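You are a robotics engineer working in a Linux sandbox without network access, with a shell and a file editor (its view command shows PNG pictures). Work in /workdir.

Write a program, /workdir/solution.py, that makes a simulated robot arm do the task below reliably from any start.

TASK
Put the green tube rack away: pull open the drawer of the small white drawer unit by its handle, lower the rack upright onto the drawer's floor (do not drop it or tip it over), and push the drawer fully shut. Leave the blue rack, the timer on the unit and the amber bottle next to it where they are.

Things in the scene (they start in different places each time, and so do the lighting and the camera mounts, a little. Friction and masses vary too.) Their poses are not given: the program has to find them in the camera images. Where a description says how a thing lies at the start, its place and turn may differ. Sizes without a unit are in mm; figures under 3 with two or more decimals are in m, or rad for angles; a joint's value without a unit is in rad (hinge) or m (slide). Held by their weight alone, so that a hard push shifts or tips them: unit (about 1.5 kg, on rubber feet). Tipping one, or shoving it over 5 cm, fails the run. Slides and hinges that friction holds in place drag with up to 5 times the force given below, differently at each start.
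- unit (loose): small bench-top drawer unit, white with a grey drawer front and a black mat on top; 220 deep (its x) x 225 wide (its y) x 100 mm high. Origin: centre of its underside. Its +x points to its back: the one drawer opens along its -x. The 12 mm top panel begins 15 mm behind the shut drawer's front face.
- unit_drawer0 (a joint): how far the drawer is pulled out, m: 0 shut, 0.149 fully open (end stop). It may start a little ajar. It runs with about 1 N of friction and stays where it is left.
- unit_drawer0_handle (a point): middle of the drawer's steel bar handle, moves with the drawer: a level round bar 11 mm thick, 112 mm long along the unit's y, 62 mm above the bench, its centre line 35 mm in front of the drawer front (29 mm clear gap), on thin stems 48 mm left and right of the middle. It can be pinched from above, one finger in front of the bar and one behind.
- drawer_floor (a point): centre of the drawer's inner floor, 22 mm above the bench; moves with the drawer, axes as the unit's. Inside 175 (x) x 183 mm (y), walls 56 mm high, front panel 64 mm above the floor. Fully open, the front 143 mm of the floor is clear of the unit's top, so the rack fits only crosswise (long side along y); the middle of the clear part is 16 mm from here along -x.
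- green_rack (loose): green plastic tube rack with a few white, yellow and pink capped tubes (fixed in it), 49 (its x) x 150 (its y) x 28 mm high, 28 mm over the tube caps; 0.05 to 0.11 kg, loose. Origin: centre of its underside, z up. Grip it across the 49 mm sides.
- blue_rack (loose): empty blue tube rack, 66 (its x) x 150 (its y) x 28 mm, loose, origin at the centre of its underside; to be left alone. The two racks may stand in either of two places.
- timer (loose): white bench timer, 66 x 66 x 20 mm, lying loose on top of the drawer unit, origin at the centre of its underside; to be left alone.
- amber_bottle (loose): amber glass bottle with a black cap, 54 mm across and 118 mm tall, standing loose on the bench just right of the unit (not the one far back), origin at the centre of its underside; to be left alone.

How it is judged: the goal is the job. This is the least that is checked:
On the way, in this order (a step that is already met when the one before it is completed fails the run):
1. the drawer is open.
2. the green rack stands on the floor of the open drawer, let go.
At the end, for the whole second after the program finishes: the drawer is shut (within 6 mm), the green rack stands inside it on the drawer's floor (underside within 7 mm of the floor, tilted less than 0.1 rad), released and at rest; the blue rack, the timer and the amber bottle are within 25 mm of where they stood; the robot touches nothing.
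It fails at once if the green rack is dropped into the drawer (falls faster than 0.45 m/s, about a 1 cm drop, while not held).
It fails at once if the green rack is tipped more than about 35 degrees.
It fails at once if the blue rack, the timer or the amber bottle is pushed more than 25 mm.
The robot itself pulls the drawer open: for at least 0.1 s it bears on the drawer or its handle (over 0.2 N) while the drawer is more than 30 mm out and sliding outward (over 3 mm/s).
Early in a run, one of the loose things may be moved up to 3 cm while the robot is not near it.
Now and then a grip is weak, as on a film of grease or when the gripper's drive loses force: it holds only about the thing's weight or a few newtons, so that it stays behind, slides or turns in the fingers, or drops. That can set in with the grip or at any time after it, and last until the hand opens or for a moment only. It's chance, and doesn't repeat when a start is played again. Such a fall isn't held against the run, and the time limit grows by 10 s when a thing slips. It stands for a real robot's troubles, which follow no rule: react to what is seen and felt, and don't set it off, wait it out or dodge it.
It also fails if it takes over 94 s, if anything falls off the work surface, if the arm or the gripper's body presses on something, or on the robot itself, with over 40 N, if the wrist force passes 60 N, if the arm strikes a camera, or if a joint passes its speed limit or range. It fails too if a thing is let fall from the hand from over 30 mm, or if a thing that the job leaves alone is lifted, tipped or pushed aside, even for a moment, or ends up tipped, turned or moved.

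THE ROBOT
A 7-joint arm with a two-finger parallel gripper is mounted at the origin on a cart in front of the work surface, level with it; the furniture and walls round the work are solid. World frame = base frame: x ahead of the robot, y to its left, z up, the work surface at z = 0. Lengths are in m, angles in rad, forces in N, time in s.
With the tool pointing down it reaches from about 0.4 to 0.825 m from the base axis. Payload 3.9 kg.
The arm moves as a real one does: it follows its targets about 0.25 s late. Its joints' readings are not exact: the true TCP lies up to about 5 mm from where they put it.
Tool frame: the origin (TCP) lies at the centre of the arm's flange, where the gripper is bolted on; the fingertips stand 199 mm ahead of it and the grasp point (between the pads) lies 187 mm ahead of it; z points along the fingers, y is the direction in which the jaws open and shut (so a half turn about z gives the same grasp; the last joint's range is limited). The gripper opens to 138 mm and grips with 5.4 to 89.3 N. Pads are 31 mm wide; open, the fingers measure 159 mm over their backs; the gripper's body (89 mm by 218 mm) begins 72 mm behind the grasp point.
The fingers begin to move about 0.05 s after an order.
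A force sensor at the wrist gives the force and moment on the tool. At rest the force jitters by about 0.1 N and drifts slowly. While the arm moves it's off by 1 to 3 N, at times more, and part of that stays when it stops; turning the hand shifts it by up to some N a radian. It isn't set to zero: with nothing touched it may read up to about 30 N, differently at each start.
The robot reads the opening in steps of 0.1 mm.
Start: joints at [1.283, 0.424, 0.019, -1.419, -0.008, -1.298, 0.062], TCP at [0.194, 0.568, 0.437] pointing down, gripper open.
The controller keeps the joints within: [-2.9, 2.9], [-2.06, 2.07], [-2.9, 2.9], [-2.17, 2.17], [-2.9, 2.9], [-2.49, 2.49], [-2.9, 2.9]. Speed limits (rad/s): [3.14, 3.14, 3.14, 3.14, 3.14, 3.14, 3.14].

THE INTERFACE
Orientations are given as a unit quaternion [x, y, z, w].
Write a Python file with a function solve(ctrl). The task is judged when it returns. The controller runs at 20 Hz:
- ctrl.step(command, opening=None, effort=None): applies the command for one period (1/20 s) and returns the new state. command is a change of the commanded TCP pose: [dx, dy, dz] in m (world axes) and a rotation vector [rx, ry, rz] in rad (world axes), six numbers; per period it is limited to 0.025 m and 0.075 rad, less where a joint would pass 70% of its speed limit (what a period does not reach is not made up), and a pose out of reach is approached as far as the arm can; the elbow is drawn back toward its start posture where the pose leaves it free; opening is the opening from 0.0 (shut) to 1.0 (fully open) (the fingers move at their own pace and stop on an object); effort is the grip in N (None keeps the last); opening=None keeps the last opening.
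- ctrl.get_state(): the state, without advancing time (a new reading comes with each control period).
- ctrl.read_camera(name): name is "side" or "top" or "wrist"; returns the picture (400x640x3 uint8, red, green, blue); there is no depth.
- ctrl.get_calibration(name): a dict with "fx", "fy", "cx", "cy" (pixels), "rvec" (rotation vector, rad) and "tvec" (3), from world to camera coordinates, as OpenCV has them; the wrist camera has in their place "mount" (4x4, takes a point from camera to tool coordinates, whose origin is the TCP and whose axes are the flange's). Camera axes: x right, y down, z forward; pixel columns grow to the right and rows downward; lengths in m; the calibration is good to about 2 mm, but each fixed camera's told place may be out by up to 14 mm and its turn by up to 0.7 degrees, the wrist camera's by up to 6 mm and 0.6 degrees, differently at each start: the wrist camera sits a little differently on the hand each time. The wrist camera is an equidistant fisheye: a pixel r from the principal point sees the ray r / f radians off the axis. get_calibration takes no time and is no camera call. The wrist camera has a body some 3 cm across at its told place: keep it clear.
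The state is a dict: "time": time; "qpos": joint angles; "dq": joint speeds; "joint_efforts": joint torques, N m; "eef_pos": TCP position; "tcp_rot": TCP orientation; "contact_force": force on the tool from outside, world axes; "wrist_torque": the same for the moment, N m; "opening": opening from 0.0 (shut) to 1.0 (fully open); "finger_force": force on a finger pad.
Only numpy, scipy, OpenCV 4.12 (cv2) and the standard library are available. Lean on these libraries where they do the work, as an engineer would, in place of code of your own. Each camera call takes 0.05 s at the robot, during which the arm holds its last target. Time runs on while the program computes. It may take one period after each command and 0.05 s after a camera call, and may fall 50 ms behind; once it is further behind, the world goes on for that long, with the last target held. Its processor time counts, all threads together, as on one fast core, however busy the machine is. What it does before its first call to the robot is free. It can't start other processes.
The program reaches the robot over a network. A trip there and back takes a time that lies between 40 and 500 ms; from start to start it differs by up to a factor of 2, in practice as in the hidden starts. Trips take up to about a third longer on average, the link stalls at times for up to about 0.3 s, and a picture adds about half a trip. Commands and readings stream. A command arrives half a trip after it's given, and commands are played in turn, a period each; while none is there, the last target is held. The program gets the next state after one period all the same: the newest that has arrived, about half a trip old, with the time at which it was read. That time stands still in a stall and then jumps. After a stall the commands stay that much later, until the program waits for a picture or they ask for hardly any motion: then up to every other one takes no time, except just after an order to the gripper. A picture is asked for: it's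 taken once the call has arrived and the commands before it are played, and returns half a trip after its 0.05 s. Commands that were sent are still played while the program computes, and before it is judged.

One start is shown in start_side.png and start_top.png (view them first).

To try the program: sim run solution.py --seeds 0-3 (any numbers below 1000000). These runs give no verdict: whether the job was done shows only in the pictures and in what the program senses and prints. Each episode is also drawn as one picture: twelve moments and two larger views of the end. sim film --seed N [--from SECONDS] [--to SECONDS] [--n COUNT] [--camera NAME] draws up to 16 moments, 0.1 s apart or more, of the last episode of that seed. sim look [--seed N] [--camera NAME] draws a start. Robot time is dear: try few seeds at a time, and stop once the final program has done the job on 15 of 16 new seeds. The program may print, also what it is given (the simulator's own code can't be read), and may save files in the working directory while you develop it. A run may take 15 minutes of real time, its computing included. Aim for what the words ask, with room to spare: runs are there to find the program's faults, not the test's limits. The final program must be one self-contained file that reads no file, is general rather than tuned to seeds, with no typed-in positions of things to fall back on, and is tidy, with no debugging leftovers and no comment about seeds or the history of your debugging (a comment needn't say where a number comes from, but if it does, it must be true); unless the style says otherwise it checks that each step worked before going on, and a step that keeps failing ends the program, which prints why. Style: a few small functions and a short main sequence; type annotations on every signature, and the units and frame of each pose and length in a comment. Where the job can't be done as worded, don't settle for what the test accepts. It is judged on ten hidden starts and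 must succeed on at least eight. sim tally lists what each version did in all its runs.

View /workdir/start_side.png

View /workdir/start_top.png

```bash
cd /workdir; ls -la; sim --help; sim run --help; sim look --help; sim film --help; nproc; python3 -c "import matplotlib; print('mpl')"
```

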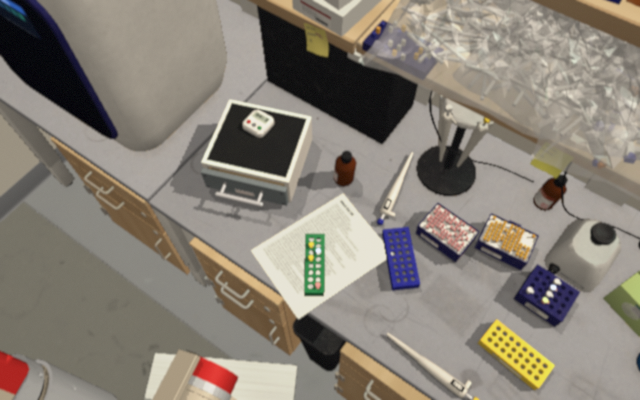

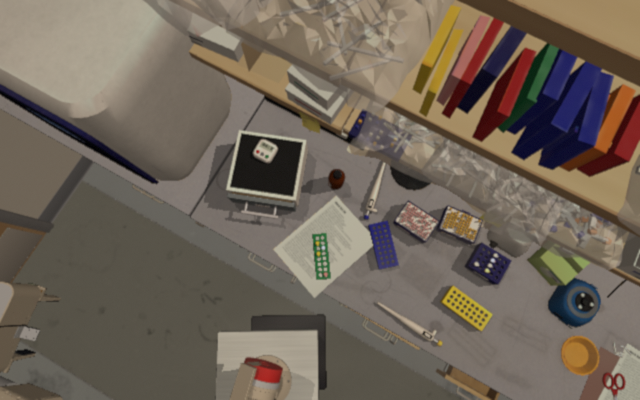

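```text
total 684
drwxr-xr-x  3 agent agent   4096 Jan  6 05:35 .
drwxr-xr-x 23 root  root    4096 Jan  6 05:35 ..
drwxr-xr-x  2 agent agent   4096 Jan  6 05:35 pics
-rw-r--r--  1 agent agent 359489 Jan  1  1970 start_side.png
-rw-r--r--  1 agent agent 327633 Jan  1  1970 start_top.png
usage: sim [-h] {run,look,film,tally} ...

positional arguments:
  {run,look,film,tally}

options:
  -h, --help            show this help message and exit
usage: sim run [-h] [--seeds SEEDS] [--film] program

positional arguments:
  program

options:
  -h, --help     show this help message and exit
  --seeds SEEDS
  --film
usage: sim look [-h] [--seed SEED] [--camera CAMERA]

options:
  -h, --help       show this help message and exit
  --seed SEED
  --camera CAMERA
usage: sim film [-h] [--seed SEED] [--from START] [--to STOP] [--n N]
                [--camera CAMERA]

options:
  -h, --help       show this help message and exit
  --seed SEED
  --from START
  --to STOP
  --n N
  --camera CAMERA
4
Traceback (most recent call last):
  File "<string>", line 1, in <module>
    import matplotlib; print('mpl')
    ^^^^^^^^^^^^^^^^^
ModuleNotFoundError: No module named 'matplotlib'
```

```bash
cd /workdir; for s in 1 2 3 4 5 6; do sim look --seed $s --camera top; done; sim look --seed 1 --camera wrist; ls pics; python3 -c "import cv2,scipy;print(cv2.__version__,scipy.__version__)"
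cat > probe.py <<'E'
import numpy as np, cv2, pickle, time
def solve(ctrl):
    s=ctrl.get_state(); print(s)
    d={'s':s}
    for n in ['top','side','wrist']:
        d[n]=(ctrl.read_camera(n),ctrl.get_calibration(n)); print(n,d[n][1], ctrl.get_state()['time'])
    pickle.dump(d,open('probe_%d.pkl'%(int(abs(d['top'][1]['tvec'][0])*1e6)),'wb'))
E
sim run probe.py --seeds 0-1; ls
```

```text
picture: /workdir/pics/look_1.png
picture: /workdir/pics/look_2.png
picture: /workdir/pics/look_3.png
picture: /workdir/pics/look_4.png
picture: /workdir/pics/look_5.png
picture: /workdir/pics/look_6.png
picture: /workdir/pics/look_7.png
look_1.png
look_2.png
look_3.png
look_4.png
look_5.png
look_6.png
look_7.png
4.12.0 1.16.1
seed 0: ran (1.8 s)
  peaks (forces smoothed over 0.04 s; joint_speed as a share of its limit): {'wrist_N': 0.6, 'joint_speed': 0.01}
  printed:
    {'time': 0.0, 'qpos': array([ 1.28225305,  0.43374224,  0.02602328, -1.42050094, -0.00511309,
           -1.29419912,  0.06598851]), 'dq': array([-0.00290747, -0.01189939, -0.00409326,  0.00889672, -0.00016179,
            0.01800542, -0.0011107 ]), 'joint_efforts': array([ -0.75298945, -28.19319943,  -1.62915302,  20.39910528,
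            -0.99677969,  -0.09563194,   0.0613049 ]), 'eef_pos': array([0.19193292, 0.57111333, 0.43079545]), 'tcp_rot': array([ 8.13484043e-01,  5.81569757e-01, -4.50427160e-03, -2.04012014e-04]), 'contact_force': array([  7.15203386,  13.69398292, -22.93408908]), 'wrist_torque': array([ 0.34159414, -0.43107734, -0.15327184]), 'finger_force': 0.0, 'opening': 1.0000436109899693}
    top {'fx': 419.5287747143738, 'fy': 419.5287747143738, 'cx': 326.4348176854169, 'cy': 205.32804274560942, 'rvec': array([ 2.09824072, -2.11890003,  0.22912121]), 'tvec': array([-0.17310965,  0.57449089,  1.28029676])} 0.125
    side {'fx': 540.662242067656, 'fy': 540.662242067656, 'cx': 324.5522292810377, 'cy': 195.98309852602088, 'rvec': array([ 1.91730569, -1.90857936,  0.50854005]), 'tvec': array([-0.20663025,  0.50196081,  1.11315265])} 0.2667
    wrist {'fx': 352.72955469316867, 'fy': 352.72955469316867, 'cx': 319.44693111665185, 'cy': 199.88908287052473, 'mount': array([[-2.61959876e-04, -9.71445398e-01, -2.37263083e-01,
             7.09329049e-02],
           [ 9.99999964e-01, -2.66156128e-04, -1.43457694e-05,
             7.13282262e-04],
           [-4.92128918e-05, -2.37263079e-01,  9.71445433e-01,
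             2.00997492e-02],
           [ 0.00000000e+00,  0.00000000e+00,  0.00000000e+00,
             1.00000000e+00]])} 0.4667
seed 1: ran (1.79 s)
  peaks (forces smoothed over 0.04 s; joint_speed as a share of its limit): {'wrist_N': 0.6, 'joint_speed': 0.01}
  printed:
    {'time': 0.0, 'qpos': array([ 1.28226039,  0.43374897,  0.02601304, -1.42050825, -0.00511102,
           -1.2941797 ,  0.065974  ]), 'dq': array([-0.00252142, -0.01091894,  0.0009436 ,  0.01118061,  0.0001696 ,
            0.01600148, -0.00035434]), 'joint_efforts': array([ -0.74552049, -28.1376233 ,  -1.60243555,  20.46526246,
            -0.94727317,  -0.07428681,   0.06043473]), 'eef_pos': array([0.19193335, 0.57111483, 0.43078883]), 'tcp_rot': array([ 8.13480576e-01,  5.81574626e-01, -4.50155469e-03, -2.04897938e-04]), 'contact_force': array([  2.02483202, -13.09211007,  -5.9148697 ]), 'wrist_torque': array([-0.14418034,  0.03686828, -0.15187765]), 'finger_force': 0.0, 'opening': 1.0000436109899693}
    top {'fx': 419.5287747143738, 'fy': 419.5287747143738, 'cx': 326.4348176854169, 'cy': 205.32804274560942, 'rvec': array([ 2.10074299, -2.14080484,  0.20305722]), 'tvec': array([-0.1748889 ,  0.5336439 ,  1.28499491])} 0.1333
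    side {'fx': 540.662242067656, 'fy': 540.662242067656, 'cx': 324.5522292810377, 'cy': 195.98309852602088, 'rvec': array([ 1.92832488, -1.93612852,  0.50631321]), 'tvec': array([-0.21940513,  0.50565948,  1.13254083])} 0.3
    wrist {'fx': 352.72955469316867, 'fy': 352.72955469316867, 'cx': 319.44693111665185, 'cy': 199.88908287052473, 'mount': array([[-2.61959876e-04, -9.71445398e-01, -2.37263083e-01,
             7.09328655e-02],
           [ 9.99999964e-01, -2.66156128e-04, -1.43457694e-05,
             7.12605715e-04],
           [-4.92128918e-05, -2.37263079e-01,  9.71445433e-01,
             2.00899689e-02],
           [ 0.00000000e+00,  0.00000000e+00,  0.00000000e+00,
             1.00000000e+00]])} 0.45
2 run
pics
probe.py
probe_173109.pkl
probe_174888.pkl
start_side.png
start_top.png
```

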